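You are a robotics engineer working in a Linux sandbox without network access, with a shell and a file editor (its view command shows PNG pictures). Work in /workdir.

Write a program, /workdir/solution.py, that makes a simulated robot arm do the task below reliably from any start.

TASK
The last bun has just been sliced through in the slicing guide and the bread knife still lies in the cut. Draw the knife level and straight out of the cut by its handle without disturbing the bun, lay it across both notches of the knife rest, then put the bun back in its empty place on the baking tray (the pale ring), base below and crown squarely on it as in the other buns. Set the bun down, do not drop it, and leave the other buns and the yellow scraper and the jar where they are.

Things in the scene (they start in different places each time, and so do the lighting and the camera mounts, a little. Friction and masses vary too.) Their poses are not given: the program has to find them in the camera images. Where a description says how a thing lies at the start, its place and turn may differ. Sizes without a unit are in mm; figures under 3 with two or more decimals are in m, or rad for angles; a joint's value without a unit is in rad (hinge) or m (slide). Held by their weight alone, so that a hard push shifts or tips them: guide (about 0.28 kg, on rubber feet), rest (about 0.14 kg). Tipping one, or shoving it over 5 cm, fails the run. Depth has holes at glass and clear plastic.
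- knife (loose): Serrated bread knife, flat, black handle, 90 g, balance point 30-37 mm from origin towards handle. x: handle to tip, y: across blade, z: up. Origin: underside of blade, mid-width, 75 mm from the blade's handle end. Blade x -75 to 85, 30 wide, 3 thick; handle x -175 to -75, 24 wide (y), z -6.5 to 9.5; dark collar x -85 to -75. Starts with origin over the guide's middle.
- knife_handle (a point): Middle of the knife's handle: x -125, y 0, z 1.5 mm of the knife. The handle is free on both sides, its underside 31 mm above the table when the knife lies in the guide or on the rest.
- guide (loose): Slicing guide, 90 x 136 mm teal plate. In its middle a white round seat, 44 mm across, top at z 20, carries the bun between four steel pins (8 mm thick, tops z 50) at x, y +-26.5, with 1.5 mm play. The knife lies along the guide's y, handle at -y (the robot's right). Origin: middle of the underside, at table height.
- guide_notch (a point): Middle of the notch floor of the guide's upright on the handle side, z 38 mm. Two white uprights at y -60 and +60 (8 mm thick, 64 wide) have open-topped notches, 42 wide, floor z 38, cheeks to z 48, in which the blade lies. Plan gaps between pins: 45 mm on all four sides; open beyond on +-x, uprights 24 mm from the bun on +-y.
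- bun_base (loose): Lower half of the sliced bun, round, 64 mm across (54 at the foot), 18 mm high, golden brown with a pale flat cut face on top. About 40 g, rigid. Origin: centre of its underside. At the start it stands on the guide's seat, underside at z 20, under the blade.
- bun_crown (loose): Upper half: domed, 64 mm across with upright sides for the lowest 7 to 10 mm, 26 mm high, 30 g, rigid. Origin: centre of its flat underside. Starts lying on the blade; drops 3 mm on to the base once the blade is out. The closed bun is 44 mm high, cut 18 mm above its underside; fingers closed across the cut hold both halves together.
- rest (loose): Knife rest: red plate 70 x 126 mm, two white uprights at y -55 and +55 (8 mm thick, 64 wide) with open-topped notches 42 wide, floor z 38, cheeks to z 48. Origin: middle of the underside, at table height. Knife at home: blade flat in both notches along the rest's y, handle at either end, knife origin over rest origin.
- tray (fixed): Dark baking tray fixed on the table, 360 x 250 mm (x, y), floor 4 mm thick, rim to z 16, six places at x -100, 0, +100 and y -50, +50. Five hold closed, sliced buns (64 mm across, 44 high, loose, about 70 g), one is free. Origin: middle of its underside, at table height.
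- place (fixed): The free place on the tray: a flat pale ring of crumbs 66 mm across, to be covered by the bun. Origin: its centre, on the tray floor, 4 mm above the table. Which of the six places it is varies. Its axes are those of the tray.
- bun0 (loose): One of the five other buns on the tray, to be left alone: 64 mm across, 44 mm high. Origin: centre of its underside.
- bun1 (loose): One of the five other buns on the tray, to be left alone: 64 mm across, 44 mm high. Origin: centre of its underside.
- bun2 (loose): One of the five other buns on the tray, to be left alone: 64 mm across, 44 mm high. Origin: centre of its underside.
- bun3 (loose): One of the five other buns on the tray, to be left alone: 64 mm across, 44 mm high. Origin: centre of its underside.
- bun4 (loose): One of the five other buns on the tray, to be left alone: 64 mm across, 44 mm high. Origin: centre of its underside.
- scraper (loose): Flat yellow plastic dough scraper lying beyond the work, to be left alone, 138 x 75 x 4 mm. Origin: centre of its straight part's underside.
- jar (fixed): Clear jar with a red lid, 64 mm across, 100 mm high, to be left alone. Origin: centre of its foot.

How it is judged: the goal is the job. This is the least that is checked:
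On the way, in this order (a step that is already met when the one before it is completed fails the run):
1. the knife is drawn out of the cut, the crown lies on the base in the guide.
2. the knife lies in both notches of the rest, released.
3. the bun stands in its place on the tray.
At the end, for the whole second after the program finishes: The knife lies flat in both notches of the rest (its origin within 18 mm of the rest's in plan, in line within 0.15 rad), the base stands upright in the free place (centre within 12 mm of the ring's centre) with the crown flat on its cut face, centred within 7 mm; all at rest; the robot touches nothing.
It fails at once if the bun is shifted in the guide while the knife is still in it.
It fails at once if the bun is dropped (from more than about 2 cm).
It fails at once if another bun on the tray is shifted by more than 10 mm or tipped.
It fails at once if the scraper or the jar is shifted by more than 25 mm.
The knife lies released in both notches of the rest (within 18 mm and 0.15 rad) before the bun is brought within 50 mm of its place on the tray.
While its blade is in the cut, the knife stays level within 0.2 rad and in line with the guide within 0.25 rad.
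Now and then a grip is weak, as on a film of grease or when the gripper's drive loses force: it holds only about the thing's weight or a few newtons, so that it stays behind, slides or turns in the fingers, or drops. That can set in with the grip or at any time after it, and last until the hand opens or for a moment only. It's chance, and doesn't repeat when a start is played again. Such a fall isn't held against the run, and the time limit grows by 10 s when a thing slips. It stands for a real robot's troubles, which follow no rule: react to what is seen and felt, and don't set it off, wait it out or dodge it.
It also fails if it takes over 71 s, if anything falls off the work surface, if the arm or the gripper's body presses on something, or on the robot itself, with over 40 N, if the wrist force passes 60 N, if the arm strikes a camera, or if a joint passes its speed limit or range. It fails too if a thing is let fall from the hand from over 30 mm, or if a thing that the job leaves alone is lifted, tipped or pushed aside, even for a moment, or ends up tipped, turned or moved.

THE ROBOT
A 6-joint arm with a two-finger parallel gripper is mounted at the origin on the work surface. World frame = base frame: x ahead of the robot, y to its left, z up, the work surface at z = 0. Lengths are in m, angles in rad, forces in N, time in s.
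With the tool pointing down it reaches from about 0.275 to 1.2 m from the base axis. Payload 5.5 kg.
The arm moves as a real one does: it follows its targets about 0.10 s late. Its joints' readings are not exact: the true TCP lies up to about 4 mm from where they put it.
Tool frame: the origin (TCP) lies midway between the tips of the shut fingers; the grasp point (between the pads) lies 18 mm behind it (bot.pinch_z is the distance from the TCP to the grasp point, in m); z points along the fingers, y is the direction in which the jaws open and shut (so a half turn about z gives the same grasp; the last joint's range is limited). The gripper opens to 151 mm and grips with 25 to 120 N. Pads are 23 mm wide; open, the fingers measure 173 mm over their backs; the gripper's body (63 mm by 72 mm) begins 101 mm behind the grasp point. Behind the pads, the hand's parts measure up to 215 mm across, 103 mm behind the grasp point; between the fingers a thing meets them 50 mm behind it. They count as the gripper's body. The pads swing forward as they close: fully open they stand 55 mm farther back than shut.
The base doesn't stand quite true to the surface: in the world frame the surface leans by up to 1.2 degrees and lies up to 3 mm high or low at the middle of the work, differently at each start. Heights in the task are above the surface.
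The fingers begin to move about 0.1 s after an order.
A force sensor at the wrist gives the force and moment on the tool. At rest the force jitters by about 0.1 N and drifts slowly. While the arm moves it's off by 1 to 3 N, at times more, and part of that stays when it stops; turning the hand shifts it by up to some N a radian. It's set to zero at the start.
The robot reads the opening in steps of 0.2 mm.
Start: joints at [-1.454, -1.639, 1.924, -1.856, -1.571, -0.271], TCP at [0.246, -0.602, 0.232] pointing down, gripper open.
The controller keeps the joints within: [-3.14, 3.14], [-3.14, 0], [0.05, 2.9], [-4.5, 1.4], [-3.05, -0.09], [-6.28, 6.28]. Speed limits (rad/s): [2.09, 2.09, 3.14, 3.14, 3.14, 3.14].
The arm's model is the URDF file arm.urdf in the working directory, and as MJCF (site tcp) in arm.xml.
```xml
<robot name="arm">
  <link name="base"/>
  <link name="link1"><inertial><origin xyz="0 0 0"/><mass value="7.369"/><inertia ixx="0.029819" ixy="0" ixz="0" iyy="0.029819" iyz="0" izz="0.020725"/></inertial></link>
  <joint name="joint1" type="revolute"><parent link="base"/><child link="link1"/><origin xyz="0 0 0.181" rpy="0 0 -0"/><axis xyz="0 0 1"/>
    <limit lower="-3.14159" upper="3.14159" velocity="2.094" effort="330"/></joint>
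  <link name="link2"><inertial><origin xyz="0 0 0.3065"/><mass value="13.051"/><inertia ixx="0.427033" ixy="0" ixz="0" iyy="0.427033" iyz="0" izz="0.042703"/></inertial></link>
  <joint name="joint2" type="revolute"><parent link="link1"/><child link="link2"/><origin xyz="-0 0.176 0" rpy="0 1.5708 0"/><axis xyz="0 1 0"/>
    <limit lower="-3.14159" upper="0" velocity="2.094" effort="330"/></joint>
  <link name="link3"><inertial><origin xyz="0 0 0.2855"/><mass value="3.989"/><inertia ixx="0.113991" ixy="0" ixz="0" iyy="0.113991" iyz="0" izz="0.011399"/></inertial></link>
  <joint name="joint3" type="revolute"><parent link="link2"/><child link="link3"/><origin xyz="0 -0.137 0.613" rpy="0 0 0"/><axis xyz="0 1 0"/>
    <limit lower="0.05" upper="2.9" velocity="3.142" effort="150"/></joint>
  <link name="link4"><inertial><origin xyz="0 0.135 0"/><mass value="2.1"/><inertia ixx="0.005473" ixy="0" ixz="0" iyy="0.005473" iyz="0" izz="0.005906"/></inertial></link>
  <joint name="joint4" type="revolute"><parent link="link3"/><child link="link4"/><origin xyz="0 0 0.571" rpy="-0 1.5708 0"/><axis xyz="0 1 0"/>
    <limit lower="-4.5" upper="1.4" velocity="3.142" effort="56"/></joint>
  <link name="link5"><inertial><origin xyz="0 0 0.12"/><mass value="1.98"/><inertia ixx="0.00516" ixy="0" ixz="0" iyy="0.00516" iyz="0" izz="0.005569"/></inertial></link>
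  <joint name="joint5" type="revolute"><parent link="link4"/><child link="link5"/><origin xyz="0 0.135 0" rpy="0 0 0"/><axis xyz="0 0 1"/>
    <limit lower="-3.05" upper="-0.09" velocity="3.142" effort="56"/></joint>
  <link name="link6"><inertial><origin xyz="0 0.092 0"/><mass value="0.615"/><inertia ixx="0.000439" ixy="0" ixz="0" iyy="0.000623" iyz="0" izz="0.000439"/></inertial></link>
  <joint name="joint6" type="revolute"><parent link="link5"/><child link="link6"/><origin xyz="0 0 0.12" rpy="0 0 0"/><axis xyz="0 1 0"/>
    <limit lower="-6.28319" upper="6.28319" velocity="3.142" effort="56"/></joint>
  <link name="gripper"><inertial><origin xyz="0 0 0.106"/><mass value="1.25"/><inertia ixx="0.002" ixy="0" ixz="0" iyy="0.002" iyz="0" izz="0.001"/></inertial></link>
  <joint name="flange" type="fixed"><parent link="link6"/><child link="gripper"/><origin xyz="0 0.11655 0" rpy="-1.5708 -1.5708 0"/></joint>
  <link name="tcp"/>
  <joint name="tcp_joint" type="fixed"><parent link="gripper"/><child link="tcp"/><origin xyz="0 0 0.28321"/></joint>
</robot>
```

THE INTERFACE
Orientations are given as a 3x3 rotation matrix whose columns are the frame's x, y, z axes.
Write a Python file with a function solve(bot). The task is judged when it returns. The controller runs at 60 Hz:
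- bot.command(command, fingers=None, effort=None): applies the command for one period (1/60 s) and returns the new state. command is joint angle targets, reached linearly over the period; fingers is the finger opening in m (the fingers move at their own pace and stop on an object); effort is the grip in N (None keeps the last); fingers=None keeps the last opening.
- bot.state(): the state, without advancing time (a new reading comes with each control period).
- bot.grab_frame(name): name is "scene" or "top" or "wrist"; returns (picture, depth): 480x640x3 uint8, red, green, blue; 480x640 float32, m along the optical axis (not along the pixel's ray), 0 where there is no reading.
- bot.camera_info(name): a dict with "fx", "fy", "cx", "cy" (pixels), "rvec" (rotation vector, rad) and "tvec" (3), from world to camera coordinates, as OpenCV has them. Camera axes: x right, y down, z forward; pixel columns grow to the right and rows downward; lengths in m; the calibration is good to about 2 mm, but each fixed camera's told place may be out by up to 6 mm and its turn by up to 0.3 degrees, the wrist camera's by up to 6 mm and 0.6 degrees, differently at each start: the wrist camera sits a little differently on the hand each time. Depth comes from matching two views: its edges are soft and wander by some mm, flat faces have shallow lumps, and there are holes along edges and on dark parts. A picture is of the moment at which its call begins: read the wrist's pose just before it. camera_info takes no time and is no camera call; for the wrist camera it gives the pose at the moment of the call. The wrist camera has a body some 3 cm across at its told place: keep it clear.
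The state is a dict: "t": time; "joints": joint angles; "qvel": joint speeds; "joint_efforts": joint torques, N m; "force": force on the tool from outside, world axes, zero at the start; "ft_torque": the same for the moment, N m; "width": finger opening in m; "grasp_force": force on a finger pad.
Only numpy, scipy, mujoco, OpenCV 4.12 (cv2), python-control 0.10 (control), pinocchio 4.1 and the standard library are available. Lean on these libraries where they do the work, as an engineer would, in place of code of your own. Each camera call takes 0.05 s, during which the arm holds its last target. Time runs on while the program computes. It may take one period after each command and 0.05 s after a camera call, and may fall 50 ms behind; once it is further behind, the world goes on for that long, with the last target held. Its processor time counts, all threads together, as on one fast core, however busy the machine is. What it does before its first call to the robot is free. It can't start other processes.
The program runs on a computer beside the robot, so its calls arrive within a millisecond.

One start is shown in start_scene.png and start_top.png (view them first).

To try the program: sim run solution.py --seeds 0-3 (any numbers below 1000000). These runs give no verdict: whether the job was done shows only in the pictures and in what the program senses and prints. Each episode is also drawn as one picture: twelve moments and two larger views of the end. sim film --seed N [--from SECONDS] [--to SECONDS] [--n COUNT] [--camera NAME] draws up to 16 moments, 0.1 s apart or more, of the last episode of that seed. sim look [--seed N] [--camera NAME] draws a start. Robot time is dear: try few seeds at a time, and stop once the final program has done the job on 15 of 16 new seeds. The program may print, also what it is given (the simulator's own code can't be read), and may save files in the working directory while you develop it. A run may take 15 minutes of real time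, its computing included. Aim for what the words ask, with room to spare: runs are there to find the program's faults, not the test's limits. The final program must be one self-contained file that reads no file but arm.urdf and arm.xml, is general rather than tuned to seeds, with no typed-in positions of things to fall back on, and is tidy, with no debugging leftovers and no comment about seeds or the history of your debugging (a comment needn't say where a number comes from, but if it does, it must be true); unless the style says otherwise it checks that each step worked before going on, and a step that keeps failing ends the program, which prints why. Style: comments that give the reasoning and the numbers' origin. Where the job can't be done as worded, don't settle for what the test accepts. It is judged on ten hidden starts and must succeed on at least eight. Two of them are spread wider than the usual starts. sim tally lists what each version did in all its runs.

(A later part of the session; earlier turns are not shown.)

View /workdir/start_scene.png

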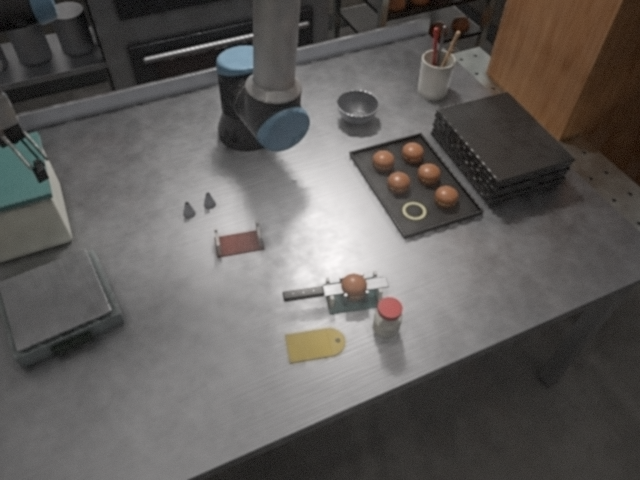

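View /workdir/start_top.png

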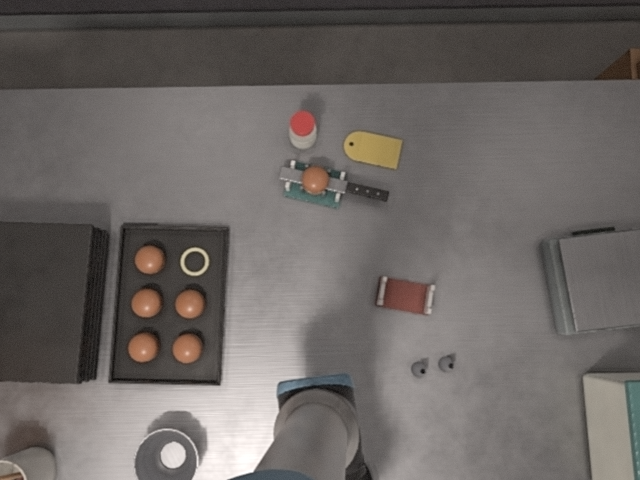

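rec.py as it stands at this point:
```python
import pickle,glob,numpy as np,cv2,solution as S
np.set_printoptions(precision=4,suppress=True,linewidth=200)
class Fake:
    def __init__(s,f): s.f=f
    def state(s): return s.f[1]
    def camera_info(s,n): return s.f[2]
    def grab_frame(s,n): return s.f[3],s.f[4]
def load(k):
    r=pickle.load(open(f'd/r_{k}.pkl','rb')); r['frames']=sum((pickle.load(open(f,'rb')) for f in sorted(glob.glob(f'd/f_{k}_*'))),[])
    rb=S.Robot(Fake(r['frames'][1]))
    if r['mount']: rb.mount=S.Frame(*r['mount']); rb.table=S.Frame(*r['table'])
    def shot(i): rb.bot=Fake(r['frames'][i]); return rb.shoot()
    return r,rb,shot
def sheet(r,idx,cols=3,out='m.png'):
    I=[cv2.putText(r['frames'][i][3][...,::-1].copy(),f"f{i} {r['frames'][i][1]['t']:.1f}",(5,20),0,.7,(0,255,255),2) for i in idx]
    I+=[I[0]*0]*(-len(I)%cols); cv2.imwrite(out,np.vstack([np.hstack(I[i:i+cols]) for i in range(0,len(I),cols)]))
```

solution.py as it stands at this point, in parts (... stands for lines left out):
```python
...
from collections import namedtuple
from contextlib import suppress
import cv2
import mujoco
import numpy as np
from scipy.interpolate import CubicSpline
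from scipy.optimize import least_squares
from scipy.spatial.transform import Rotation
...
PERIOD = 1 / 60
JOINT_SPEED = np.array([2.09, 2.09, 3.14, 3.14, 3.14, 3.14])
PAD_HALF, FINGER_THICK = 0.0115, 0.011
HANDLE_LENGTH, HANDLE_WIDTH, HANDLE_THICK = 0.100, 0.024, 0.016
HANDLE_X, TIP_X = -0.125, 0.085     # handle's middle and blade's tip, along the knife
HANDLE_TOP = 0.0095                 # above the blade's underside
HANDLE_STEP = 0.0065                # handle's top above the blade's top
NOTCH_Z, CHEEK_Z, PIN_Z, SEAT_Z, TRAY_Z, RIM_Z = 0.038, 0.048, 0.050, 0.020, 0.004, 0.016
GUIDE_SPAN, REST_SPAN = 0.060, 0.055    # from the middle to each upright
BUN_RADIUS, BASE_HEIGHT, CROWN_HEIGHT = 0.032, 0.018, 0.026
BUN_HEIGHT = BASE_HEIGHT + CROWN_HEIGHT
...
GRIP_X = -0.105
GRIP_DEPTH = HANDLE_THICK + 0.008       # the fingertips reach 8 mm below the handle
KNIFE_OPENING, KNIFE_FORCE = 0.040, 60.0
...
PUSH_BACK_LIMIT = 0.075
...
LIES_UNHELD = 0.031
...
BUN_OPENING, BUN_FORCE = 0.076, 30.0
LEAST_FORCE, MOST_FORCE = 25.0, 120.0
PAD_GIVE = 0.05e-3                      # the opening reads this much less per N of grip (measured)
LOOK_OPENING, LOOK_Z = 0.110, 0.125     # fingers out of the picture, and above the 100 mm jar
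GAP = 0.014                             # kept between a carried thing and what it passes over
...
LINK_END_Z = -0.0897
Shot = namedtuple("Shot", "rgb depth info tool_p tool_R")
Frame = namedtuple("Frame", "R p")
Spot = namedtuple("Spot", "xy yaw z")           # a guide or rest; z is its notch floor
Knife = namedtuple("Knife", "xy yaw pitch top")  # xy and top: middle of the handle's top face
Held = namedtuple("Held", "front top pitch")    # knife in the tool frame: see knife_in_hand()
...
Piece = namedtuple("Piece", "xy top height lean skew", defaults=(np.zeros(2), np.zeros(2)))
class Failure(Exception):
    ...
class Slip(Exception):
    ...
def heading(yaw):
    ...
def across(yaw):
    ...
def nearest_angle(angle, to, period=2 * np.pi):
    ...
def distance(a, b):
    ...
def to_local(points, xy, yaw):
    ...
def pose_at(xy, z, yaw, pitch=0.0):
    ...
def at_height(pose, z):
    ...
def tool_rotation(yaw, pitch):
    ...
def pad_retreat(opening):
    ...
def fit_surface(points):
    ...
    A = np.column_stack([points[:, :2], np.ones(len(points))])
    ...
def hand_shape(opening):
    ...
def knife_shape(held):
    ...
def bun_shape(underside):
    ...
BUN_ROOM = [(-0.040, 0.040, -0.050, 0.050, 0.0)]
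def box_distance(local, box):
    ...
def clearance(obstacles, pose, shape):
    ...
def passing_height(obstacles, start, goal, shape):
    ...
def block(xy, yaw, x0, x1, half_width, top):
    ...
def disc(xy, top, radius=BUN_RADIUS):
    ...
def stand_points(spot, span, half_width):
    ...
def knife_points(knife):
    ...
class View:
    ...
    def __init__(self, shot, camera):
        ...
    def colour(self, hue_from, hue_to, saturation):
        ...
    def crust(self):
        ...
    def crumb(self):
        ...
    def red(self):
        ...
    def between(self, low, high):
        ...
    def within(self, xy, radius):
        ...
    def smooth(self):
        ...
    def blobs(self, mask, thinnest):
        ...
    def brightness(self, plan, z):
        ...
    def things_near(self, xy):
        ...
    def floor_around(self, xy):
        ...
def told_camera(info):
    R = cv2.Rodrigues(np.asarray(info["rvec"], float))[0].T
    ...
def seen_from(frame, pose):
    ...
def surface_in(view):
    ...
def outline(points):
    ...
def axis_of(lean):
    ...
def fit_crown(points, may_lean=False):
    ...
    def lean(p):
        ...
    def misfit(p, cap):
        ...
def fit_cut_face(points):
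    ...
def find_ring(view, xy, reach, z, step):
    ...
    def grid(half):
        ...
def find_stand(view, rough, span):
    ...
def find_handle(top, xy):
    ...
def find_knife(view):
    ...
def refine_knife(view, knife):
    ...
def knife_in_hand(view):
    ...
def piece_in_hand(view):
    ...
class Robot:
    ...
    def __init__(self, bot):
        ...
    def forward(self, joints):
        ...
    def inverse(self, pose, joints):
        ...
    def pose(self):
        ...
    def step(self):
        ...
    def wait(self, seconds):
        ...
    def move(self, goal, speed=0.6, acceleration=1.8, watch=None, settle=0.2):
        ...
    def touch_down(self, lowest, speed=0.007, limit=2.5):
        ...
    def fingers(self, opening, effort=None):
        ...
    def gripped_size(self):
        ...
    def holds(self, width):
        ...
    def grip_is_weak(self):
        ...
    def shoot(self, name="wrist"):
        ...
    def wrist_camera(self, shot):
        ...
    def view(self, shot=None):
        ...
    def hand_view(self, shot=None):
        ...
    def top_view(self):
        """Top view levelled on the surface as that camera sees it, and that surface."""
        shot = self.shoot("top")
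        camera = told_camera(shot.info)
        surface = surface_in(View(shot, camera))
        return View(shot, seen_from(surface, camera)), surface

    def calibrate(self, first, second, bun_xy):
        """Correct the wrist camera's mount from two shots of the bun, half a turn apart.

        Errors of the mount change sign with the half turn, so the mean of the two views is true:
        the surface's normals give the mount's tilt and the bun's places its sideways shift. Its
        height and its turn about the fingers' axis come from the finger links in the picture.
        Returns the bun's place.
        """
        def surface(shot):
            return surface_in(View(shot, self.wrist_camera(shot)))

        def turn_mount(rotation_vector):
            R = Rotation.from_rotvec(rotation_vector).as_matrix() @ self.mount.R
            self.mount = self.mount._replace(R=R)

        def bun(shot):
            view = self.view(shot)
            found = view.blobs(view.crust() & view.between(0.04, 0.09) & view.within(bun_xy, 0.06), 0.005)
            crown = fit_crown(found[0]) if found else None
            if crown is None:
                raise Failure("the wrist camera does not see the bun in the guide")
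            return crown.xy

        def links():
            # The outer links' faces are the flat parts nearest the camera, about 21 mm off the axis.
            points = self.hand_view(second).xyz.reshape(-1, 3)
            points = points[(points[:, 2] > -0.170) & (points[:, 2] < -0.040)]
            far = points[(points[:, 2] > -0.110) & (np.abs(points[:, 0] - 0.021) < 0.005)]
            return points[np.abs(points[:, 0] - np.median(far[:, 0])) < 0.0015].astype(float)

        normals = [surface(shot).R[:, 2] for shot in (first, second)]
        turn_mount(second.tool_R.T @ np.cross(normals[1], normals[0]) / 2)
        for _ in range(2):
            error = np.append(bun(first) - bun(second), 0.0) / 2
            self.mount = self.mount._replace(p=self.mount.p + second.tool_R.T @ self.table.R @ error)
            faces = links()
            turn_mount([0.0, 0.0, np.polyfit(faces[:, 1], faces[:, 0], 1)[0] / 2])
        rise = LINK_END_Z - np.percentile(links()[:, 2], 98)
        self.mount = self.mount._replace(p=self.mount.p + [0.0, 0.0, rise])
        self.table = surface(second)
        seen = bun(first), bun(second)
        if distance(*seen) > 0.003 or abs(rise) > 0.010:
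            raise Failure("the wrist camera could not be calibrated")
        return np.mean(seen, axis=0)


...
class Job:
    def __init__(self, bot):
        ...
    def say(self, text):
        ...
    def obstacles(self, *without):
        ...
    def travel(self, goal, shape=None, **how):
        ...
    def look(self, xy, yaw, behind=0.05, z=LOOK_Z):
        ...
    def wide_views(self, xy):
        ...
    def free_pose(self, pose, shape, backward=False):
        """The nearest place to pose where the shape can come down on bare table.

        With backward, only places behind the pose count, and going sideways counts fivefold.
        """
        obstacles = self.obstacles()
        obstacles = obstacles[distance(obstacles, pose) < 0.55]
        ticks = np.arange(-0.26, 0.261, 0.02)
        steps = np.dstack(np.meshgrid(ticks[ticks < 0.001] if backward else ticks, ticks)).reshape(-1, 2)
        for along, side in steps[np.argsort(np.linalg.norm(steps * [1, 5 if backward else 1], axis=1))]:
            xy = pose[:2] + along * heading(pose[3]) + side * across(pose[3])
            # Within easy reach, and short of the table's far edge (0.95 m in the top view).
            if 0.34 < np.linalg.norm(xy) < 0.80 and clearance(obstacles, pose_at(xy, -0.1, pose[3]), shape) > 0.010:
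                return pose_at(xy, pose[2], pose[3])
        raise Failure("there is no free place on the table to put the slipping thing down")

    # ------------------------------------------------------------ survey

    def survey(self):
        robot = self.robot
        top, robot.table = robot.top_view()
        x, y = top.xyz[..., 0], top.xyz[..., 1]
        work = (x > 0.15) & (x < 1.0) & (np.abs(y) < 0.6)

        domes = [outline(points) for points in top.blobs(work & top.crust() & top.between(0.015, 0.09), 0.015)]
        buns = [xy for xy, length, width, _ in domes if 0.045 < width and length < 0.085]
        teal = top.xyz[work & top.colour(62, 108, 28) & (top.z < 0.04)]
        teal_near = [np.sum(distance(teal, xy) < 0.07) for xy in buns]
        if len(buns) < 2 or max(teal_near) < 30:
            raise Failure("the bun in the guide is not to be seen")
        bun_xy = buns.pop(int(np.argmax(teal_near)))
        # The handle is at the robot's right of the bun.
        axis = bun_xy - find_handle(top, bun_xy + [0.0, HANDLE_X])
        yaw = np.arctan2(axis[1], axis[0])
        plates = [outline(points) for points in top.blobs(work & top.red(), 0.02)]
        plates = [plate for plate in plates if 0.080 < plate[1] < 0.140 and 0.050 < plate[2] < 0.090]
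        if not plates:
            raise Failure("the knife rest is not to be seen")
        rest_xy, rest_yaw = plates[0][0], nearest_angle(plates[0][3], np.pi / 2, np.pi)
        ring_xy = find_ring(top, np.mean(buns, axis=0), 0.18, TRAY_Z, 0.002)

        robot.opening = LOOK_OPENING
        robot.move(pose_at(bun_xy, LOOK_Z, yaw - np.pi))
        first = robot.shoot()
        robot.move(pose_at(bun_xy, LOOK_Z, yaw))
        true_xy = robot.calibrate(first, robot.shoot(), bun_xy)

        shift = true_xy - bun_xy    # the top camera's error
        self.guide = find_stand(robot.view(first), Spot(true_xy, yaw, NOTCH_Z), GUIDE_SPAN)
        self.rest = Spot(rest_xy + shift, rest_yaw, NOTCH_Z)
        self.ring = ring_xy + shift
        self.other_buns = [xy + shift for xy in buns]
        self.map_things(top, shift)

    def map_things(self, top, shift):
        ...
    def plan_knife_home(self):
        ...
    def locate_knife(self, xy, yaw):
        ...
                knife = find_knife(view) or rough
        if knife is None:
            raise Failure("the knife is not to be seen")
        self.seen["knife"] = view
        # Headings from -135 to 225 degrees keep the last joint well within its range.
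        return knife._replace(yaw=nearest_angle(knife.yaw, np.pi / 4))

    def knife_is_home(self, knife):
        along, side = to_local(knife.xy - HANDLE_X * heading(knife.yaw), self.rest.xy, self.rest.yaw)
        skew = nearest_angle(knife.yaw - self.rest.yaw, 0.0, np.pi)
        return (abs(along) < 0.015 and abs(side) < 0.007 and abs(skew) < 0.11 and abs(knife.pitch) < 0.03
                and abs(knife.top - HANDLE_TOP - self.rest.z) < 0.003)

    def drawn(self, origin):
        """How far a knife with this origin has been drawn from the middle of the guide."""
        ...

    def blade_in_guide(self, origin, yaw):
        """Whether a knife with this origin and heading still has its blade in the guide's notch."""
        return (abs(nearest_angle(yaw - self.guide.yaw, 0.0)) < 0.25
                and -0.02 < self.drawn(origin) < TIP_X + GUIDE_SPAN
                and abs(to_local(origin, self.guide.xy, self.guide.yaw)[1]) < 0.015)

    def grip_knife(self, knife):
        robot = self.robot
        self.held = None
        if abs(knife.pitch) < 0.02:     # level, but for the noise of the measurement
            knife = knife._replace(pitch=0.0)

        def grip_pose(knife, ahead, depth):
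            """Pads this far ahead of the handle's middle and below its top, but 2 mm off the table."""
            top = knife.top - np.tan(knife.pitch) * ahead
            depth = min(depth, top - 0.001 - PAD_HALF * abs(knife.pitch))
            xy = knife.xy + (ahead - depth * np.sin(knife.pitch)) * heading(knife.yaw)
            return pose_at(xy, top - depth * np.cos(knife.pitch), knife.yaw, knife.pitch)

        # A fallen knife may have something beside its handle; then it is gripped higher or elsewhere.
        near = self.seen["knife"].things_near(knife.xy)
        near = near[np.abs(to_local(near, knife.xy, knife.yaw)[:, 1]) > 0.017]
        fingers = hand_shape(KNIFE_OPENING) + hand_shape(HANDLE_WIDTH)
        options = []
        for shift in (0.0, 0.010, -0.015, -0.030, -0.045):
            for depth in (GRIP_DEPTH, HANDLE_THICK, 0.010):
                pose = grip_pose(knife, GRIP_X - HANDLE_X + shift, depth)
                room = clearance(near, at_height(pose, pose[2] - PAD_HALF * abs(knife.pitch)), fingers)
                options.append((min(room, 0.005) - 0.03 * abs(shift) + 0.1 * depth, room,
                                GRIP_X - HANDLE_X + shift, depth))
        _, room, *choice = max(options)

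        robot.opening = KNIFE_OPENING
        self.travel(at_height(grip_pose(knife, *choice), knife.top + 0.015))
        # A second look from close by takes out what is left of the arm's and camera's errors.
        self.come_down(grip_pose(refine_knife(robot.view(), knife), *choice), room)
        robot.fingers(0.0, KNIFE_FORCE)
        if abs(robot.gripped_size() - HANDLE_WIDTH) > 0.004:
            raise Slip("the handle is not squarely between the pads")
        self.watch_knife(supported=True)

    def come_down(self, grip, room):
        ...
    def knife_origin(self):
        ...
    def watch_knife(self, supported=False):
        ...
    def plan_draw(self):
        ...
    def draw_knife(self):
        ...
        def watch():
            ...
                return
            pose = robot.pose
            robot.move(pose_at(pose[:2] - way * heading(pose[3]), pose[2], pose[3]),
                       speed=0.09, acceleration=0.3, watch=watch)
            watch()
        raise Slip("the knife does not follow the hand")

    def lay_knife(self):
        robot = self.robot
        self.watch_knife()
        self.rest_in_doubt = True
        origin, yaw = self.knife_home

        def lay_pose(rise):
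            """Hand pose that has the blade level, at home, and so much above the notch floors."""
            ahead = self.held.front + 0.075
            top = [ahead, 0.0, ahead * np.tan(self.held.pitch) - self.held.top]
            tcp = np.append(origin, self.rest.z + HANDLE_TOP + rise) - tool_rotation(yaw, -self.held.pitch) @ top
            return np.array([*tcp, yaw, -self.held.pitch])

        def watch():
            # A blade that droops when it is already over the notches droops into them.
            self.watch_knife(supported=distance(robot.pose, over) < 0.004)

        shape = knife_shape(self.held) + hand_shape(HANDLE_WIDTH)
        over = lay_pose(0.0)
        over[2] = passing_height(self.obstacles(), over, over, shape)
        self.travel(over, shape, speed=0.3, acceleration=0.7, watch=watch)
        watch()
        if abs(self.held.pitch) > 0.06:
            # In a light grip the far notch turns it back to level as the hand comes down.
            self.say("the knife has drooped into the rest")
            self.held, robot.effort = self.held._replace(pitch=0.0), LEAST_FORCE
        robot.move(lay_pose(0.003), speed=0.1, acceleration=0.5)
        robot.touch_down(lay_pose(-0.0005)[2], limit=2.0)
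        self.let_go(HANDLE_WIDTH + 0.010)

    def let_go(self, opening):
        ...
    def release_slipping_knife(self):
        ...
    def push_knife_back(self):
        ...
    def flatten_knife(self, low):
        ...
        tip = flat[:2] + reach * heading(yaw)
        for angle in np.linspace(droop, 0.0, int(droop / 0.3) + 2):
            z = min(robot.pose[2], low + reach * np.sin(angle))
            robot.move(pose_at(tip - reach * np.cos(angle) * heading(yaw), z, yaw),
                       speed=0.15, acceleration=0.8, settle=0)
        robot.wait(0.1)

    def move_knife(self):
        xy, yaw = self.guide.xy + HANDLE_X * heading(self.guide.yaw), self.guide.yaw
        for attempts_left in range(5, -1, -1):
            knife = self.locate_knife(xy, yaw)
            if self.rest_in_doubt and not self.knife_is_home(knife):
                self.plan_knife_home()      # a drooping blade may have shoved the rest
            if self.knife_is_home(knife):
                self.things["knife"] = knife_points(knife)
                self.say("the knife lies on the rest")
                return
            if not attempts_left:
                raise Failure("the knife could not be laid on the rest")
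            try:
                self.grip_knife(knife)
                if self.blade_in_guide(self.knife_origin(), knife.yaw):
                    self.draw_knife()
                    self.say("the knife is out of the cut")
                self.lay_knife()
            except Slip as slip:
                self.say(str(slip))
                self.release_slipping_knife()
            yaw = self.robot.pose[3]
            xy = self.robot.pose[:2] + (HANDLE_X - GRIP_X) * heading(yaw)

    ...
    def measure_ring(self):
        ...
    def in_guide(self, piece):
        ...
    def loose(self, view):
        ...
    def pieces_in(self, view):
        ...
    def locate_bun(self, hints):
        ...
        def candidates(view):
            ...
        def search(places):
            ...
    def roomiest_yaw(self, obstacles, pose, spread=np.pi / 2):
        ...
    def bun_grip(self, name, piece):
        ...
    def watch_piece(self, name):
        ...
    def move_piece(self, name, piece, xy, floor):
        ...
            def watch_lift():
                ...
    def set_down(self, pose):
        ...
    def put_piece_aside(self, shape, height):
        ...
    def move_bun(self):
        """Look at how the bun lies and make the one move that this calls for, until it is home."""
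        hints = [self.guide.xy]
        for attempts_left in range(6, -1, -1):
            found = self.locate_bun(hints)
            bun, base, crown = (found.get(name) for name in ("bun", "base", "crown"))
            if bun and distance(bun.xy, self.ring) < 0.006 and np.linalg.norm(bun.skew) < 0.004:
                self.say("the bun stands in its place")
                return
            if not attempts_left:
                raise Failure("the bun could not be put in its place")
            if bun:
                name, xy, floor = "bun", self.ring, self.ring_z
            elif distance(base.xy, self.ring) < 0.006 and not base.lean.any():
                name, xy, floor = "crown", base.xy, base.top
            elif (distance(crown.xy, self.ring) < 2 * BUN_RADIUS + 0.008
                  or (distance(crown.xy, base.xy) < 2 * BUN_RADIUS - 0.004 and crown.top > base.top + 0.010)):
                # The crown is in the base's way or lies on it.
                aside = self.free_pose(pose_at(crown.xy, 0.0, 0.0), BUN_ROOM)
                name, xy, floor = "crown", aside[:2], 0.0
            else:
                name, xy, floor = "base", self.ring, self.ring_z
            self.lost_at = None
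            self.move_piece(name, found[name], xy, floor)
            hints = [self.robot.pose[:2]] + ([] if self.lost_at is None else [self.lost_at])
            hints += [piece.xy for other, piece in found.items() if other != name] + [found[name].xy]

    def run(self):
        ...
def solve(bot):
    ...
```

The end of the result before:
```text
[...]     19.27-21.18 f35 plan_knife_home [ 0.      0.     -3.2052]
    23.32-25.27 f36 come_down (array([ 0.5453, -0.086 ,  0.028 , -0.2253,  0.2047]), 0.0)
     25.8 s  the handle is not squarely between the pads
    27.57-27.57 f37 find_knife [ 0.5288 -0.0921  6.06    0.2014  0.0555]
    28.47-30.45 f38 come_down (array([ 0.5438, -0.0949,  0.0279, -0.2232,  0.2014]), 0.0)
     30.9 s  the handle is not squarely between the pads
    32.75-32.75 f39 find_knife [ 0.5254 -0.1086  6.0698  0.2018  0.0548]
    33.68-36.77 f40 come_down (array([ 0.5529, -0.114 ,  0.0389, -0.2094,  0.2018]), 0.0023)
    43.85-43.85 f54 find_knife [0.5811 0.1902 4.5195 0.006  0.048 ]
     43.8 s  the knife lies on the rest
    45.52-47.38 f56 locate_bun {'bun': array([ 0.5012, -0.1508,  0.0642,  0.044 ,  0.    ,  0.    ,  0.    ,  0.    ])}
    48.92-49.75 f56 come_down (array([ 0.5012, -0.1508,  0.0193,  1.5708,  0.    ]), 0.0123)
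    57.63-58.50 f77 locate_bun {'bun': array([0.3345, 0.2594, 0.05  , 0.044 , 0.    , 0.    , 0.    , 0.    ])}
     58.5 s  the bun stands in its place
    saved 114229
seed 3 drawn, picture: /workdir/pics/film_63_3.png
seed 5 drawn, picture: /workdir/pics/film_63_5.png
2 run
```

```bash
cd /workdir; python - <<'E'
exec(open('ed.py').read())
rep('''                options.append((min(room, 0.005) - 0.03 * abs(shift) + 0.1 * depth, room,
                                GRIP_X - HANDLE_X + shift, depth))
''','''                # A deep grip is better where there is room, a shallow one where there is none.
                score = min(room, 0.005) - 0.03 * abs(shift) + (0.1 if room > 0.002 else -0.2) * depth
                options.append((score, room, GRIP_X - HANDLE_X + shift, depth))
''')
cut("        for _ in range(2):\n            error = np.append(bun(first)","        rise = LINK",'''        centre_mount()
        faces = links()
        turn_mount([0.0, 0.0, np.polyfit(faces[:, 1], faces[:, 0], 1)[0]])
        centre_mount()
''')
rep('''        def links():''','''        def centre_mount():
            error = np.append(bun(first) - bun(second), 0.0) / 2
            self.mount = self.mount._replace(p=self.mount.p + second.tool_R.T @ self.table.R @ error)

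        def links():''')
rep('''    def survey(self):
''','''    def survey(self):
        """Find everything roughly from the top, then calibrate the wrist camera over the bun."""
''')
rep('''    def move_knife(self):
''','''    def move_knife(self):
        """Look at how the knife lies and take it to the rest, until it is seen to be home."""
''')
rep('''    def lay_knife(self):
''','''    def lay_knife(self):
        """Carry the knife to the rest, touch the blade down in the notches and let go."""
''')
rep('''    def grip_knife(self, knife):
''','''    def grip_knife(self, knife):
        """Grip the handle from above, the hand pitched as the knife is, the camera over the blade."""
''')
rep('''    def knife_is_home(self, knife):
''','''    def knife_is_home(self, knife):
        """Flat on both notch floors, and inside the task's 18 mm and 0.15 rad with some to spare."""
''')
rep('''            if bun and distance(bun.xy, self.ring) < 0.006 and''','''            # About half of what the task allows: 12 mm to the ring, 7 mm between the halves.
            if bun and distance(bun.xy, self.ring) < 0.006 and''')
rep('''    def calibrate(self''','''    def calibrate(self''')
rep("and short of the table's far edge (0.95 m in the top view)","and well short of the table's far edge (about 0.95 m in the top view)")
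save()
E
python -m pyflakes solution.py 2>&1 | head; awk 'length>120' solution.py; wc -l solution.py; sed -n '1,/^class Job/p' solution.py
python - <<'E'
from rec import *
for k in (110606,114872,111111,111365,114938):
    r,rb,shot=load(k); old=rb.mount; rb2=S.Robot(Fake(r['frames'][1])); rb2.bot=Fake(r['frames'][0]); _,rb2.table=rb2.top_view()
    a,b=shot(1),shot(2); xy=rb2.calibrate(a,b,np.array(r['guide'][0])); print(xy,(rb2.mount.p-old.p)*1e3,np.degrees(cv2.Rodrigues(rb2.mount.R@old.R.T)[0].ravel()))
E
```

```text
1345 solution.py
"""Draw the bread knife out of the bun, lay it on its rest and put the bun back on the tray.

The top camera gives a rough plan of the table. Whatever is gripped or aimed at is then measured
with the wrist camera, whose mount is first calibrated by looking at the bun from two sides. The
wrist camera also watches what the hand holds; after a slip the thing is put down or searched
for, and gripped anew.

Positions are in the table frame (z along the surface's normal, z = 0 on it), in m and rad.
A hand pose is (x, y, z, yaw, pitch) of the TCP: the fingers point down, yaw is the heading of the
tool's x axis (the wrist camera's side), and a positive pitch dips that axis.
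"""
from collections import namedtuple
from contextlib import suppress

import cv2
import mujoco
import numpy as np
from scipy.interpolate import CubicSpline
from scipy.optimize import least_squares
from scipy.spatial.transform import Rotation

cv2.setNumThreads(1)

# Sizes from the task's description.
PERIOD = 1 / 60
JOINT_SPEED = np.array([2.09, 2.09, 3.14, 3.14, 3.14, 3.14])
PAD_HALF, FINGER_THICK = 0.0115, 0.011
HANDLE_LENGTH, HANDLE_WIDTH, HANDLE_THICK = 0.100, 0.024, 0.016
HANDLE_X, TIP_X = -0.125, 0.085     # handle's middle and blade's tip, along the knife
HANDLE_TOP = 0.0095                 # above the blade's underside
HANDLE_STEP = 0.0065                # handle's top above the blade's top
NOTCH_Z, CHEEK_Z, PIN_Z, SEAT_Z, TRAY_Z, RIM_Z = 0.038, 0.048, 0.050, 0.020, 0.004, 0.016
GUIDE_SPAN, REST_SPAN = 0.060, 0.055    # from the middle to each upright
BUN_RADIUS, BASE_HEIGHT, CROWN_HEIGHT = 0.032, 0.018, 0.026
BUN_HEIGHT = BASE_HEIGHT + CROWN_HEIGHT

# The knife is gripped 30 mm behind the handle's front: near the balance point, so that its weight
# twists it little, with the pads clear of the collar and 70 mm of handle behind them.
GRIP_X = -0.105
GRIP_DEPTH = HANDLE_THICK + 0.008       # the fingertips reach 8 mm below the handle
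KNIFE_OPENING, KNIFE_FORCE = 0.040, 60.0
# Drawn less than this, the blade reaches past the bun's middle and the crown still lies level on it.
PUSH_BACK_LIMIT = 0.075
# Drawn this far, the knife has its balance point about over the near upright and the crown holds
# it down, while its tip is just short of the far notch and cannot catch on it.
LIES_UNHELD = 0.031
# At 76 mm the fingers have 6 mm to the bun and 7 mm to the guide's uprights.
BUN_OPENING, BUN_FORCE = 0.076, 30.0
LEAST_FORCE, MOST_FORCE = 25.0, 120.0
PAD_GIVE = 0.05e-3                      # the opening reads this much less per N of grip (measured)
LOOK_OPENING, LOOK_Z = 0.110, 0.125     # fingers out of the picture, and above the 100 mm jar
GAP = 0.014                             # kept between a carried thing and what it passes over
# Far end of the finger links' flat faces in the tool frame at LOOK_OPENING, as calibrate() sees
# it. Measured by touching the table with the fingertips and comparing with the table's depth.
LINK_END_Z = -0.0897

Shot = namedtuple("Shot", "rgb depth info tool_p tool_R")
Frame = namedtuple("Frame", "R p")
Spot = namedtuple("Spot", "xy yaw z")           # a guide or rest; z is its notch floor
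Knife = namedtuple("Knife", "xy yaw pitch top")  # xy and top: middle of the handle's top face
Held = namedtuple("Held", "front top pitch")    # knife in the tool frame: see knife_in_hand()
# Base, crown or closed bun. xy and top: middle of its top; lean: the plan part of its axis;
# skew: for a closed bun, the way from the base's centre to the crown's.
Piece = namedtuple("Piece", "xy top height lean skew", defaults=(np.zeros(2), np.zeros(2)))


class Failure(Exception):
    """The job cannot go on."""


class Slip(Exception):
    """The thing in the hand has moved in the fingers or left them."""


# ---------------------------------------------------------------- geometry

def heading(yaw):
    return np.array([np.cos(yaw), np.sin(yaw)])


def across(yaw):
    return heading(yaw + np.pi / 2)


def nearest_angle(angle, to, period=2 * np.pi):
    return angle + period * np.round((to - angle) / period)


def distance(a, b):
    return np.linalg.norm(np.asarray(a)[..., :2] - b[:2], axis=-1)


def to_local(points, xy, yaw):
    """Plan coordinates (along, across) of points in the frame at xy with heading yaw."""
    return (points[..., :2] - xy) @ np.column_stack([heading(yaw), across(yaw)])


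def pose_at(xy, z, yaw, pitch=0.0):
    return np.array([xy[0], xy[1], z, yaw, pitch])


def at_height(pose, z):
    return pose_at(pose, z, pose[3], pose[4])


def tool_rotation(yaw, pitch):
    return Rotation.from_euler("ZY", [yaw, pitch]).as_matrix() * [1, -1, -1]


def pad_retreat(opening):
    """How far the pads stand back from the TCP: an 80 mm arc gives the stated 55 mm when open."""
    return 0.080 - np.sqrt(0.080 ** 2 - (opening / 2 + 0.0005) ** 2)


def fit_surface(points):
    """Frame lying on the work surface, from points most of which are on it."""
    points = points[np.abs(points[:, 2]) < 0.035]
    A = np.column_stack([points[:, :2], np.ones(len(points))])
    near = np.ones(len(points), bool)
    for limit in (0.010, 0.005, 0.003, 0.002, 0.002, 0.002, 0.002):
        slope = np.linalg.lstsq(A[near], points[near, 2], rcond=None)[0]
        near = np.abs(A @ slope - points[:, 2]) < limit
    tilt = Rotation.from_rotvec([slope[1], -slope[0], 0.0])
    return Frame(tilt.as_matrix(), np.array([0.0, 0.0, slope[2]]))


# A shape is a list of boxes (x0, x1, y0, y1, underside) in plan about the TCP, x along the hand's
# heading, the underside measured up from the TCP. Obstacles are points on top of things.

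def hand_shape(opening):
    half, back = opening / 2, pad_retreat(opening)
    # The links, as the wrist camera shows them: 42 mm thick, reaching 35 mm beyond the pads'
    # faces, and beginning 40 mm above the tips.
    return [(-PAD_HALF, PAD_HALF, half, half + FINGER_THICK, back),
            (-PAD_HALF, PAD_HALF, -half - FINGER_THICK, -half, back),
            (-0.021, 0.021, -half - 0.035, half + 0.035, back + 0.040)]


def knife_shape(held):
    return [(held.front - HANDLE_LENGTH, held.front, -0.012, 0.012, held.top - HANDLE_THICK),
            (held.front, held.front + 0.160, -0.015, 0.015, held.top - HANDLE_TOP)]


def bun_shape(underside):
    return [(-BUN_RADIUS, BUN_RADIUS, -BUN_RADIUS, BUN_RADIUS, underside)]


# Room for a piece of bun on the table with the open fingers at its sides.
BUN_ROOM = [(-0.040, 0.040, -0.050, 0.050, 0.0)]


def box_distance(local, box):
    dx = np.maximum(np.maximum(box[0] - local[:, 0], local[:, 0] - box[1]), 0)
    dy = np.maximum(np.maximum(box[2] - local[:, 1], local[:, 1] - box[3]), 0)
    return np.hypot(dx, dy)


def clearance(obstacles, pose, shape):
    """Least plan distance from the shape to obstacles that reach up to within 2 mm of it."""
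    local = to_local(obstacles, pose[:2], pose[3])
    return min(box_distance(local[obstacles[:, 2] > pose[2] + box[4] - 0.002], box).min(initial=1.0)
               for box in shape)


def passing_height(obstacles, start, goal, shape):
    """Lowest TCP height at which the shape passes GAP above all within 15 mm of its way."""
    obstacles = obstacles[distance(obstacles, (start + goal) / 2) < distance(start, goal) / 2 + 0.3]
    height = 0.0
    steps = int((distance(start, goal) + 0.2 * abs(goal[3] - start[3])) / 0.02) + 2
    for pose in np.linspace(start, goal, steps):
        local = to_local(obstacles, pose[:2], pose[3])
        for box in shape:
            below = obstacles[box_distance(local, box) < 0.015, 2].max(initial=0.0)
            height = max(height, below + GAP - box[4])
    return height


def block(xy, yaw, x0, x1, half_width, top):
    """Obstacle points, at most 4 mm apart, on a rectangle."""
    along, side = np.meshgrid(np.linspace(x0, x1, int((x1 - x0) / 0.004) + 2),
                              np.linspace(-half_width, half_width, int(half_width / 0.002) + 2))
    plan = xy + along.reshape(-1, 1) * heading(yaw) + side.reshape(-1, 1) * across(yaw)
    return np.column_stack([plan, np.full(len(plan), top)])


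def disc(xy, top, radius=BUN_RADIUS):
    turns = heading(np.linspace(0, 2 * np.pi, 60)).T
    plan = np.vstack([xy + r * turns for r in (radius, radius / 2)])
    return np.column_stack([plan, np.full(len(plan), top)])


def stand_points(spot, span, half_width):
    """Obstacle points of the guide or the rest: a plate and two uprights."""
    return np.vstack([block(spot.xy, spot.yaw, -span - 0.008, span + 0.008, half_width, RIM_Z)]
                     + [block(spot.xy, spot.yaw, s - 0.004, s + 0.004, 0.032, PIN_Z)
                        for s in (-span, span)])


def knife_points(knife):
    return block(knife.xy, knife.yaw, -HANDLE_LENGTH / 2, TIP_X - HANDLE_X, 0.015, knife.top)


# ---------------------------------------------------------------- perception

class View:
    """A picture with a 3D point for each pixel; the camera's pose sets the points' frame."""

    def __init__(self, shot, camera):
        self.info, self.camera = shot.info, camera
        depth = cv2.medianBlur(shot.depth, 3)       # closes the pinholes in the depth
        depth[depth == 0] = np.nan
        u = (np.arange(640, dtype=np.float32) - self.info["cx"]) / np.float32(self.info["fx"])
        v = (np.arange(480, dtype=np.float32) - self.info["cy"]) / np.float32(self.info["fy"])
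        rays = cv2.merge([(u * depth).astype(np.float32), (v[:, None] * depth).astype(np.float32), depth])
        self.xyz = cv2.transform(rays, np.column_stack([camera.R, camera.p]))
        self.z = self.xyz[..., 2]
        self.hue, self.saturation, self.value = cv2.split(cv2.cvtColor(shot.rgb, cv2.COLOR_RGB2HSV))

    def colour(self, hue_from, hue_to, saturation):
        """Mask of a range of OpenCV hues (0 to 180, wrapping) above a saturation."""
        in_range = (self.hue.astype(np.int16) - hue_from) % 180 <= hue_to - hue_from
        return in_range & (self.saturation >= saturation)

    # In the pictures the hue is 10-11 on crust, 3-5 on the rest, 20-30 on crumb and the scraper,
    # and 68-101 on the guide.
    def crust(self):
        return self.colour(8, 15, 60)

    def crumb(self):
        return self.colour(19, 33, 20) & (self.value > 110)

    def red(self):
        """The rest's plate; the jar's lid is red too, but high."""
        return self.colour(-8, 7, 50) & (self.z < 0.025)

    def between(self, low, high):
        return (self.z > low) & (self.z < high)

    def within(self, xy, radius):
        x, y = np.float32(xy)
        return (self.xyz[..., 0] - x) ** 2 + (self.xyz[..., 1] - y) ** 2 < radius ** 2

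    def smooth(self):
        """Mask of faces that slope by less than 0.6, which parts them at every step and edge."""
        known = np.isfinite(self.z).astype(np.float32)
        z = cv2.blur(np.nan_to_num(self.z), (5, 5)) / np.maximum(cv2.blur(known, (5, 5)), 1e-3)
        pixel = (self.camera.p[2] - z) / self.info["fx"]
        return np.hypot(*np.gradient(z)) < 0.6 * pixel

    def blobs(self, mask, thinnest):
        """Points of each connected part of a mask, largest first, without what is too thin."""
        size = max(2, round(thinnest * self.info["fx"] / self.camera.p[2]))
        kernel = cv2.getStructuringElement(cv2.MORPH_ELLIPSE, (size, size))
        solid = cv2.morphologyEx(mask.astype(np.uint8), cv2.MORPH_CLOSE, np.ones((3, 3), np.uint8))
        solid = cv2.morphologyEx(solid, cv2.MORPH_OPEN, kernel)
        _, labels, stats, _ = cv2.connectedComponentsWithStats(solid)
        found = [self.xyz[(labels == k) & mask].astype(float)
                 for k in 1 + np.argsort(-stats[1:, cv2.CC_STAT_AREA])[:12]]
        return [points for points in found if len(points) >= 20]

    def brightness(self, plan, z):
        """Log brightness at a grid of plan points (rows, columns, 2) lying at height z."""
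        points = np.dstack([plan, np.broadcast_to(z, plan.shape[:2])])
        seen = (points - self.camera.p) @ self.camera.R
        u = seen[..., 0] / seen[..., 2] * self.info["fx"] + self.info["cx"]
        v = seen[..., 1] / seen[..., 2] * self.info["fy"] + self.info["cy"]
        return np.log(10 + cv2.remap(self.value.astype(np.float32), u.astype(np.float32),
                                     v.astype(np.float32), cv2.INTER_LINEAR,
                                     borderMode=cv2.BORDER_REPLICATE))

    def things_near(self, xy):
        """Obstacle points around xy: what stands above the tray's floor, but not the hand."""
        return self.xyz[::2, ::2][(self.within(xy, 0.12) & self.between(TRAY_Z + 0.004, 0.11))[::2, ::2]]

    def floor_around(self, xy):
        """Height of what a bun at xy stands on: the low end of the heights just outside it."""
        around = self.z[self.within(xy, 0.050) & ~self.within(xy, 0.038)]
        return float(np.percentile(around, 20))


def told_camera(info):
    R = cv2.Rodrigues(np.asarray(info["rvec"], float))[0].T
    return Frame(R, -R @ np.asarray(info["tvec"], float))


def seen_from(frame, pose):
    """A pose given in the world, expressed in a frame."""
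    return Frame(frame.R.T @ pose.R, frame.R.T @ (pose.p - frame.p))


def surface_in(view):
    return fit_surface(view.xyz[::4, ::4][view.saturation[::4, ::4] < 60].astype(float))


def outline(points):
    """Centre, length, width and heading of the smallest plan rectangle around points."""
    centre, (a, b), degrees = cv2.minAreaRect((points[:, :2] * 1000).astype(np.float32))
    yaw = np.radians(degrees if a >= b else degrees + 90)
    return np.array(centre) / 1000, max(a, b) / 1000, min(a, b) / 1000, yaw


def axis_of(lean):
    return np.append(lean, np.sqrt(max(1 - lean @ lean, 0.0)))


def fit_crown(points, may_lean=False):
    """The crown, its dome taken as half an ellipsoid, or None if the points are not domed."""
    points = points[::len(points) // 1500 + 1]

    def lean(p):
        return p[4:] if may_lean else np.zeros(2)

    def misfit(p, cap):
        up = (cap - p[:3]) @ axis_of(lean(p))
        radial = np.sum((cap - p[:3]) ** 2, axis=1) - up ** 2
        return up + p[3] * (1 - np.sqrt(np.maximum(1 - radial / BUN_RADIUS ** 2, 1e-3)))

    # The dome's top point, its rise, and the lean.
    p = np.array([*outline(points)[0], np.percentile(points[:, 2], 95), 0.018, *[0.0, 0.0] * may_lean])
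    for _ in range(3):
        cap = points[distance(points, p[:2] - 0.010 * lean(p)) < 0.026]     # depth is soft at the rim
        if len(cap) < 20:
            return None
        p = least_squares(misfit, p, args=(cap,), loss="soft_l1", f_scale=0.001,
                          x_scale=([0.001] * 4 + [0.05] * 2)[:len(p)], max_nfev=20).x
    return Piece(p[:2], p[2], CROWN_HEIGHT, lean(p)) if p[3] > 0.008 else None


def fit_cut_face(points):
    """A half with its cut face up, or None. A crescent of the face is enough to find its circle."""
    inner = points
    for limit in (0.004, 0.002, 0.002):
        middle = inner.mean(axis=0)
        normal = np.linalg.svd(inner - middle, full_matrices=False)[2][2]
< truncated lines 336-376 >
...   cheeks = [tops[distance(local, corner) < reach] for corner in corners]
        if min(map(len, cheeks)) < 20:
            raise Failure("the uprights of the guide or the rest are not where expected")
        middles = np.array([cheek.mean(axis=0) for cheek in cheeks])
        xy = middles[:, :2].mean(axis=0)
        axis = middles[2:].sum(axis=0) - middles[:2].sum(axis=0)
        yaw = nearest_angle(np.arctan2(axis[1], axis[0]), yaw)
    top = np.mean([np.percentile(cheek[:, 2], 75) for cheek in cheeks])
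    return Spot(xy, yaw, top - (CHEEK_Z - NOTCH_Z))


def find_handle(top, xy):
    """Middle of the handle in the top view: a dark raised bar of the right size near xy."""
    raised = top.between(0.015, 0.075) & top.within(xy, 0.10) & (top.saturation < 70)
    bars = [outline(points) for darkest in range(50, 170, 15)   # how dark depends on the light
            for points in top.blobs(raised & (top.value < darkest), 0.007)]
    errors = [abs(length - HANDLE_LENGTH) + 2 * abs(width - HANDLE_WIDTH) for _, length, width, _ in bars]
    if min(errors, default=1.0) > 0.040:
        raise Failure("the knife is not to be seen")
    return bars[int(np.argmin(errors))][0]


def find_knife(view):
    """The knife in a wrist view, or None.

    It is known by its shape, as its colour is that of the tray: a smooth bar standing free on
    both sides, from one end of which the blade goes on a step lower.
    """
    for patch in view.blobs(view.smooth() & view.between(0.009, 0.095), 0.007):
        xy, length, width, yaw = outline(patch)
        # The depth's soft edges take a few mm off each side.
        if not (0.075 < length < 0.110 and 0.011 < width < 0.028):
            continue
        slope, top = np.polyfit(to_local(patch, xy, yaw)[:, 0], patch[:, 2], 1)
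        points = view.xyz[view.within(xy, 0.09) & (view.z < 0.10)].astype(float)
        along, side = to_local(points, xy, yaw).T
        below = top + slope * along - points[:, 2]
        beside = (np.abs(along) < 0.035) & (np.abs(np.abs(side) - 0.019) < 0.003)
        if np.sum(beside & (below > 0.007)) < 0.4 * beside.sum():
            continue
        for end in (1, -1):
            strip = (np.abs(side) < 0.008) & (end * along > 0.030)
            blade = strip & (np.abs(below - HANDLE_STEP) < HANDLE_STEP / 2)
            beyond = end * along > 0.058
            if np.sum(blade & beyond) > max(40, 0.7 * np.sum(strip & beyond)):
                shift = np.percentile(end * along[blade], 1) - HANDLE_LENGTH / 2
                yaw += (end < 0) * np.pi
                return refine_knife(view, Knife(xy + shift * heading(yaw), yaw, -np.arctan(end * slope),
                                                top + end * slope * shift))
    return None


def refine_knife(view, knife):
    """Sideways place and heading from the handle's long edges, sharper in colour than in depth."""
    along = np.linspace(-0.040, 0.042, 42)
    shifts = np.arange(-0.003, 0.00301, 0.0002)
    z = knife.top - np.tan(knife.pitch) * along
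    best = (-np.inf, 0.0, 0.0)
    for turn in np.arange(-0.04, 0.0401, 0.004):
        side = shifts[:, None] + turn * along
        plan = knife.xy + along[:, None] * heading(knife.yaw) + side[..., None] * across(knife.yaw)
        contrast = sum(sign * view.brightness(plan + edge * (HANDLE_WIDTH / 2 + sign * 0.001)
                                              * across(knife.yaw), z).mean(axis=1)
                       for edge in (-1, 1) for sign in (-1, 1))
        best = max(best, (contrast.max(), shifts[contrast.argmax()], turn))
    return knife._replace(xy=knife.xy + best[1] * across(knife.yaw), yaw=knife.yaw + best[2])


def knife_in_hand(view):
    """The held knife from a view in the tool frame, or None if no handle is between the pads.

    front: how far the handle's front end is ahead of the pads' middle; top: how far its top face
    is above the TCP; pitch: how much the tip dips.
    """
    strip = view.xyz[(np.abs(view.xyz[..., 1]) < 0.006) & view.between(-0.062, 0.15)].astype(float)
    x, up = strip[:, 0], -strip[:, 2]
    face = (x > -0.015) & (x < 0.012) & (up > -0.010)
    if face.sum() < 60:
        return None
    slope, top = np.polyfit(x[face], up[face], 1)
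    lower = (x > 0) & (np.abs(up - (top + slope * x - HANDLE_STEP)) < HANDLE_STEP / 2)
    if lower.sum() < 60:
        return None
    front = np.percentile(x[lower], 1)
    # The first 35 mm of blade, which the bun never hides, make the pitch more exact.
    face = (x > -0.015) & (x < front - 0.005) & (np.abs(up - top - slope * x) < 0.003)
    blade = lower & (x > front + 0.005) & (x < front + 0.035)
    both = face | blade
    slope, top = np.polyfit(x[both], (up + HANDLE_STEP * blade)[both], 1)
    return Held(front, top, -np.arctan(slope))


def piece_in_hand(view):
    """Height above the TCP of the top of the held piece of bun, or None if there is none."""
    middle = view.z[view.within((0, 0), 0.010) & view.between(-0.060, 0.005) & (view.saturation > 20)]
    return -float(np.median(middle)) if len(middle) > 100 else None


# ---------------------------------------------------------------- arm and cameras

class Robot:
    """Straight moves of the hand, gripping, and pictures, all in the table frame."""

    def __init__(self, bot):
        self.bot = bot
        self.model = mujoco.MjModel.from_xml_path("arm.xml")
        self.data = mujoco.MjData(self.model)
        self.state = bot.state()
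        self.target = np.array(self.state["joints"])
        self.opening, self.effort = self.state["width"], None
        self.table = Frame(np.eye(3), np.zeros(3))
        self.mount = seen_from(self.forward(self.target), told_camera(bot.camera_info("wrist")))

    def forward(self, joints):
        self.data.qpos[:] = joints
        mujoco.mj_kinematics(self.model, self.data)
        return Frame(self.data.site_xmat[0].reshape(3, 3).copy(), self.data.site_xpos[0].copy())

    def inverse(self, pose, joints):
        R = self.table.R @ tool_rotation(pose[3], pose[4])
        p = self.table.R @ pose[:3] + self.table.p
        jacobian = np.zeros((6, 6))
        for _ in range(20):
            now = self.forward(joints)
            error = np.append(p - now.p, Rotation.from_matrix(R @ now.R.T).as_rotvec())
            if np.abs(error).max() < 1e-5:
                low, high = self.model.jnt_range.T
                if np.all((joints > low) & (joints < high)):
                    return joints
                break
            mujoco.mj_comPos(self.model, self.data)
            mujoco.mj_jacSite(self.model, self.data, jacobian[:3], jacobian[3:], 0)
            joints = joints + np.linalg.solve(jacobian, error)
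        raise Failure(f"the hand cannot reach {np.round(pose, 3)}")

    @property
    def pose(self):
        """The commanded hand pose. With the hand down its yaw is joint 1 less joint 6."""
        tool = seen_from(self.table, self.forward(self.target))
        yaw = nearest_angle(np.arctan2(tool.R[1, 0], tool.R[0, 0]), self.target[0] - self.target[5])
        return np.array([*tool.p, yaw, -np.arcsin(tool.R[2, 0])])

    def step(self):
        self.state = self.bot.command(self.target, fingers=self.opening, effort=self.effort)

    def wait(self, seconds):
        for _ in range(round(seconds / PERIOD)):
            self.step()

    def move(self, goal, speed=0.6, acceleration=1.8, watch=None, settle=0.2):
        """Straight minimum-jerk move.

        watch(), which may raise Slip, is called 4 times a second and at once if the grip weakens.
        """
        start = self.pose
        length = np.linalg.norm(goal[:3] - start[:3])
        turn = np.abs(goal[3:] - start[3:]).max()
        shares = np.linspace(0, 1, int(length / 0.04 + turn / 0.4) + 4)
        knots = [self.target]
        for share in shares[1:]:
            knots.append(self.inverse(start + share * (goal - start), knots[-1]))
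        path = CubicSpline(shares, knots)
        # A minimum-jerk move peaks at 1.875 times the mean speed and at 5.77 length / time^2.
        # Turns count as the way of a point 0.15 m out; joints stay under 70 % of their limits.
        way = max(length, 0.15 * turn)
        seconds = max(1.875 * way / speed, np.sqrt(5.77 * way / acceleration), 0.15,
                      1.875 * (np.abs(path(shares, 1)) / JOINT_SPEED).max() / 0.7)
        t = np.linspace(0, 1, int(seconds / PERIOD) + 2)[1:]
        pressing, size = np.linalg.norm(self.state["force"]), self.gripped_size()
        try:
            for k, share in enumerate(t ** 3 * (10 - 15 * t + 6 * t ** 2)):
                was_weak = self.grip_is_weak()
                self.target = path(share)
                self.step()
                # Free moves read up to about 9 N; more means that the hand has met something.
                if np.linalg.norm(self.state["force"]) > 15.0 + pressing:
                    self.target = np.array(self.state["joints"])
                    raise Slip("the hand has met something")
                if self.opening == 0 and self.gripped_size() < size - 0.004:
                    raise Slip("the fingers are closing: the thing has left the pads")
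                if watch and (k % 15 == 14 or (self.grip_is_weak() and not was_weak)):
                    watch()
        except Slip:
            self.wait(0.25)
            raise
        self.wait(settle)

    def touch_down(self, lowest, speed=0.007, limit=2.5):
        """Creep down until the hand meets something or reaches height lowest; True if it met.

        Contact builds up about 27 N per mm of target (measured on the table), so on contact the
        target is put back to where the arm is instead of letting its lag run out.
        """
        pose = self.pose
        rest = []
        for _ in range(5):
            self.step()
            rest.append(self.state["force"][2])
        if pose[2] < lowest:
            return False
        for _ in range(int((pose[2] - lowest) / (speed * PERIOD)) + 8):   # 8 periods for the lag
            pose[2] = max(pose[2] - speed * PERIOD, lowest)
            self.target = self.inverse(pose, self.target)
            self.step()
            if self.state["force"][2] - np.mean(rest) > limit:
                self.target = np.array(self.state["joints"])
                self.wait(0.1)
                return True
        return False

    def fingers(self, opening, effort=None):
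        """Order an opening and wait until the fingers have stopped."""
        self.opening, self.effort = opening, effort
        widths = []
        while len(widths) < 15 or (abs(widths[-1] - widths[-6]) > 0.0003 and len(widths) < 90):
            self.step()
            widths.append(self.state["width"])

    def gripped_size(self):
        return self.state["width"] + PAD_GIVE * self.state["grasp_force"]

    def holds(self, width):
        """Whether something about this wide still keeps the fingers apart."""
        return self.opening == 0 and self.gripped_size() > width - 0.010

    def grip_is_weak(self):
        """A sound grip reads within 10 % of the force ordered; a slipping one has read 27 %."""
        return self.effort is not None and self.state["grasp_force"] < 0.6 * self.effort

    def shoot(self, name="wrist"):
        tool = self.forward(self.bot.state()["joints"])
        info = self.bot.camera_info(name)
        return Shot(*self.bot.grab_frame(name), info, tool.p, tool.R)

    def wrist_camera(self, shot):
        return Frame(shot.tool_R @ self.mount.R, shot.tool_p + shot.tool_R @ self.mount.p)

    def view(self, shot=None):
        shot = shot or self.shoot()
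        return View(shot, seen_from(self.table, self.wrist_camera(shot)))

    def hand_view(self, shot=None):
        """Wrist view with its points in the tool frame."""
        return View(shot or self.shoot(), self.mount)

    def top_view(self):
        """Top view levelled on the surface as that camera sees it, and that surface."""
        shot = self.shoot("top")
        camera = told_camera(shot.info)
        surface = surface_in(View(shot, camera))
        return View(shot, seen_from(surface, camera)), surface

    def calibrate(self, first, second, bun_xy):
        """Correct the wrist camera's mount from two shots of the bun, half a turn apart.

        Errors of the mount change sign with the half turn, so the mean of the two views is true:
        the surface's normals give the mount's tilt and the bun's places its sideways shift. Its
        height and its turn about the fingers' axis come from the finger links in the picture.
        Returns the bun's place.
        """
        def surface(shot):
            return surface_in(View(shot, self.wrist_camera(shot)))

        def turn_mount(rotation_vector):
            R = Rotation.from_rotvec(rotation_vector).as_matrix() @ self.mount.R
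            self.mount = self.mount._replace(R=R)

        def bun(shot):
            view = self.view(shot)
            found = view.blobs(view.crust() & view.between(0.04, 0.09) & view.within(bun_xy, 0.06), 0.005)
            crown = fit_crown(found[0]) if found else None
            if crown is None:
                raise Failure("the wrist camera does not see the bun in the guide")
            return crown.xy

        def centre_mount():
            error = np.append(bun(first) - bun(second), 0.0) / 2
            self.mount = self.mount._replace(p=self.mount.p + second.tool_R.T @ self.table.R @ error)

        def links():
            # The outer links' faces are the flat parts nearest the camera, about 21 mm off the axis.
            points = self.hand_view(second).xyz.reshape(-1, 3)
            points = points[(points[:, 2] > -0.170) & (points[:, 2] < -0.040)]
            far = points[(points[:, 2] > -0.110) & (np.abs(points[:, 0] - 0.021) < 0.005)]
            return points[np.abs(points[:, 0] - np.median(far[:, 0])) < 0.0015].astype(float)

        normals = [surface(shot).R[:, 2] for shot in (first, second)]
        turn_mount(second.tool_R.T @ np.cross(normals[1], normals[0]) / 2)
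        centre_mount()
        faces = links()
        turn_mount([0.0, 0.0, np.polyfit(faces[:, 1], faces[:, 0], 1)[0]])
        centre_mount()
        rise = LINK_END_Z - np.percentile(links()[:, 2], 98)
        self.mount = self.mount._replace(p=self.mount.p + [0.0, 0.0, rise])
        self.table = surface(second)
        seen = bun(first), bun(second)
        if distance(*seen) > 0.003 or abs(rise) > 0.010:
            raise Failure("the wrist camera could not be calibrated")
        return np.mean(seen, axis=0)


# ---------------------------------------------------------------- the job

class Job:
[ 0.6237 -0.1885] [-0.0103 -0.0643 -0.0213] [-0.      0.     -0.0195]
[0.5323 0.0479] [0.0417 0.2565 0.0194] [ 0.     -0.      0.0773]
[ 0.5283 -0.0156] [-0.0409 -0.2001  0.0591] [-0.     -0.     -0.0597]
[ 0.407  -0.1229] [ 0.021   0.1665 -0.0011] [ 0.     -0.      0.0513]
[ 0.4517 -0.0731] [ 0.0758  0.3767 -0.0309] [0.     0.     0.1146]
```

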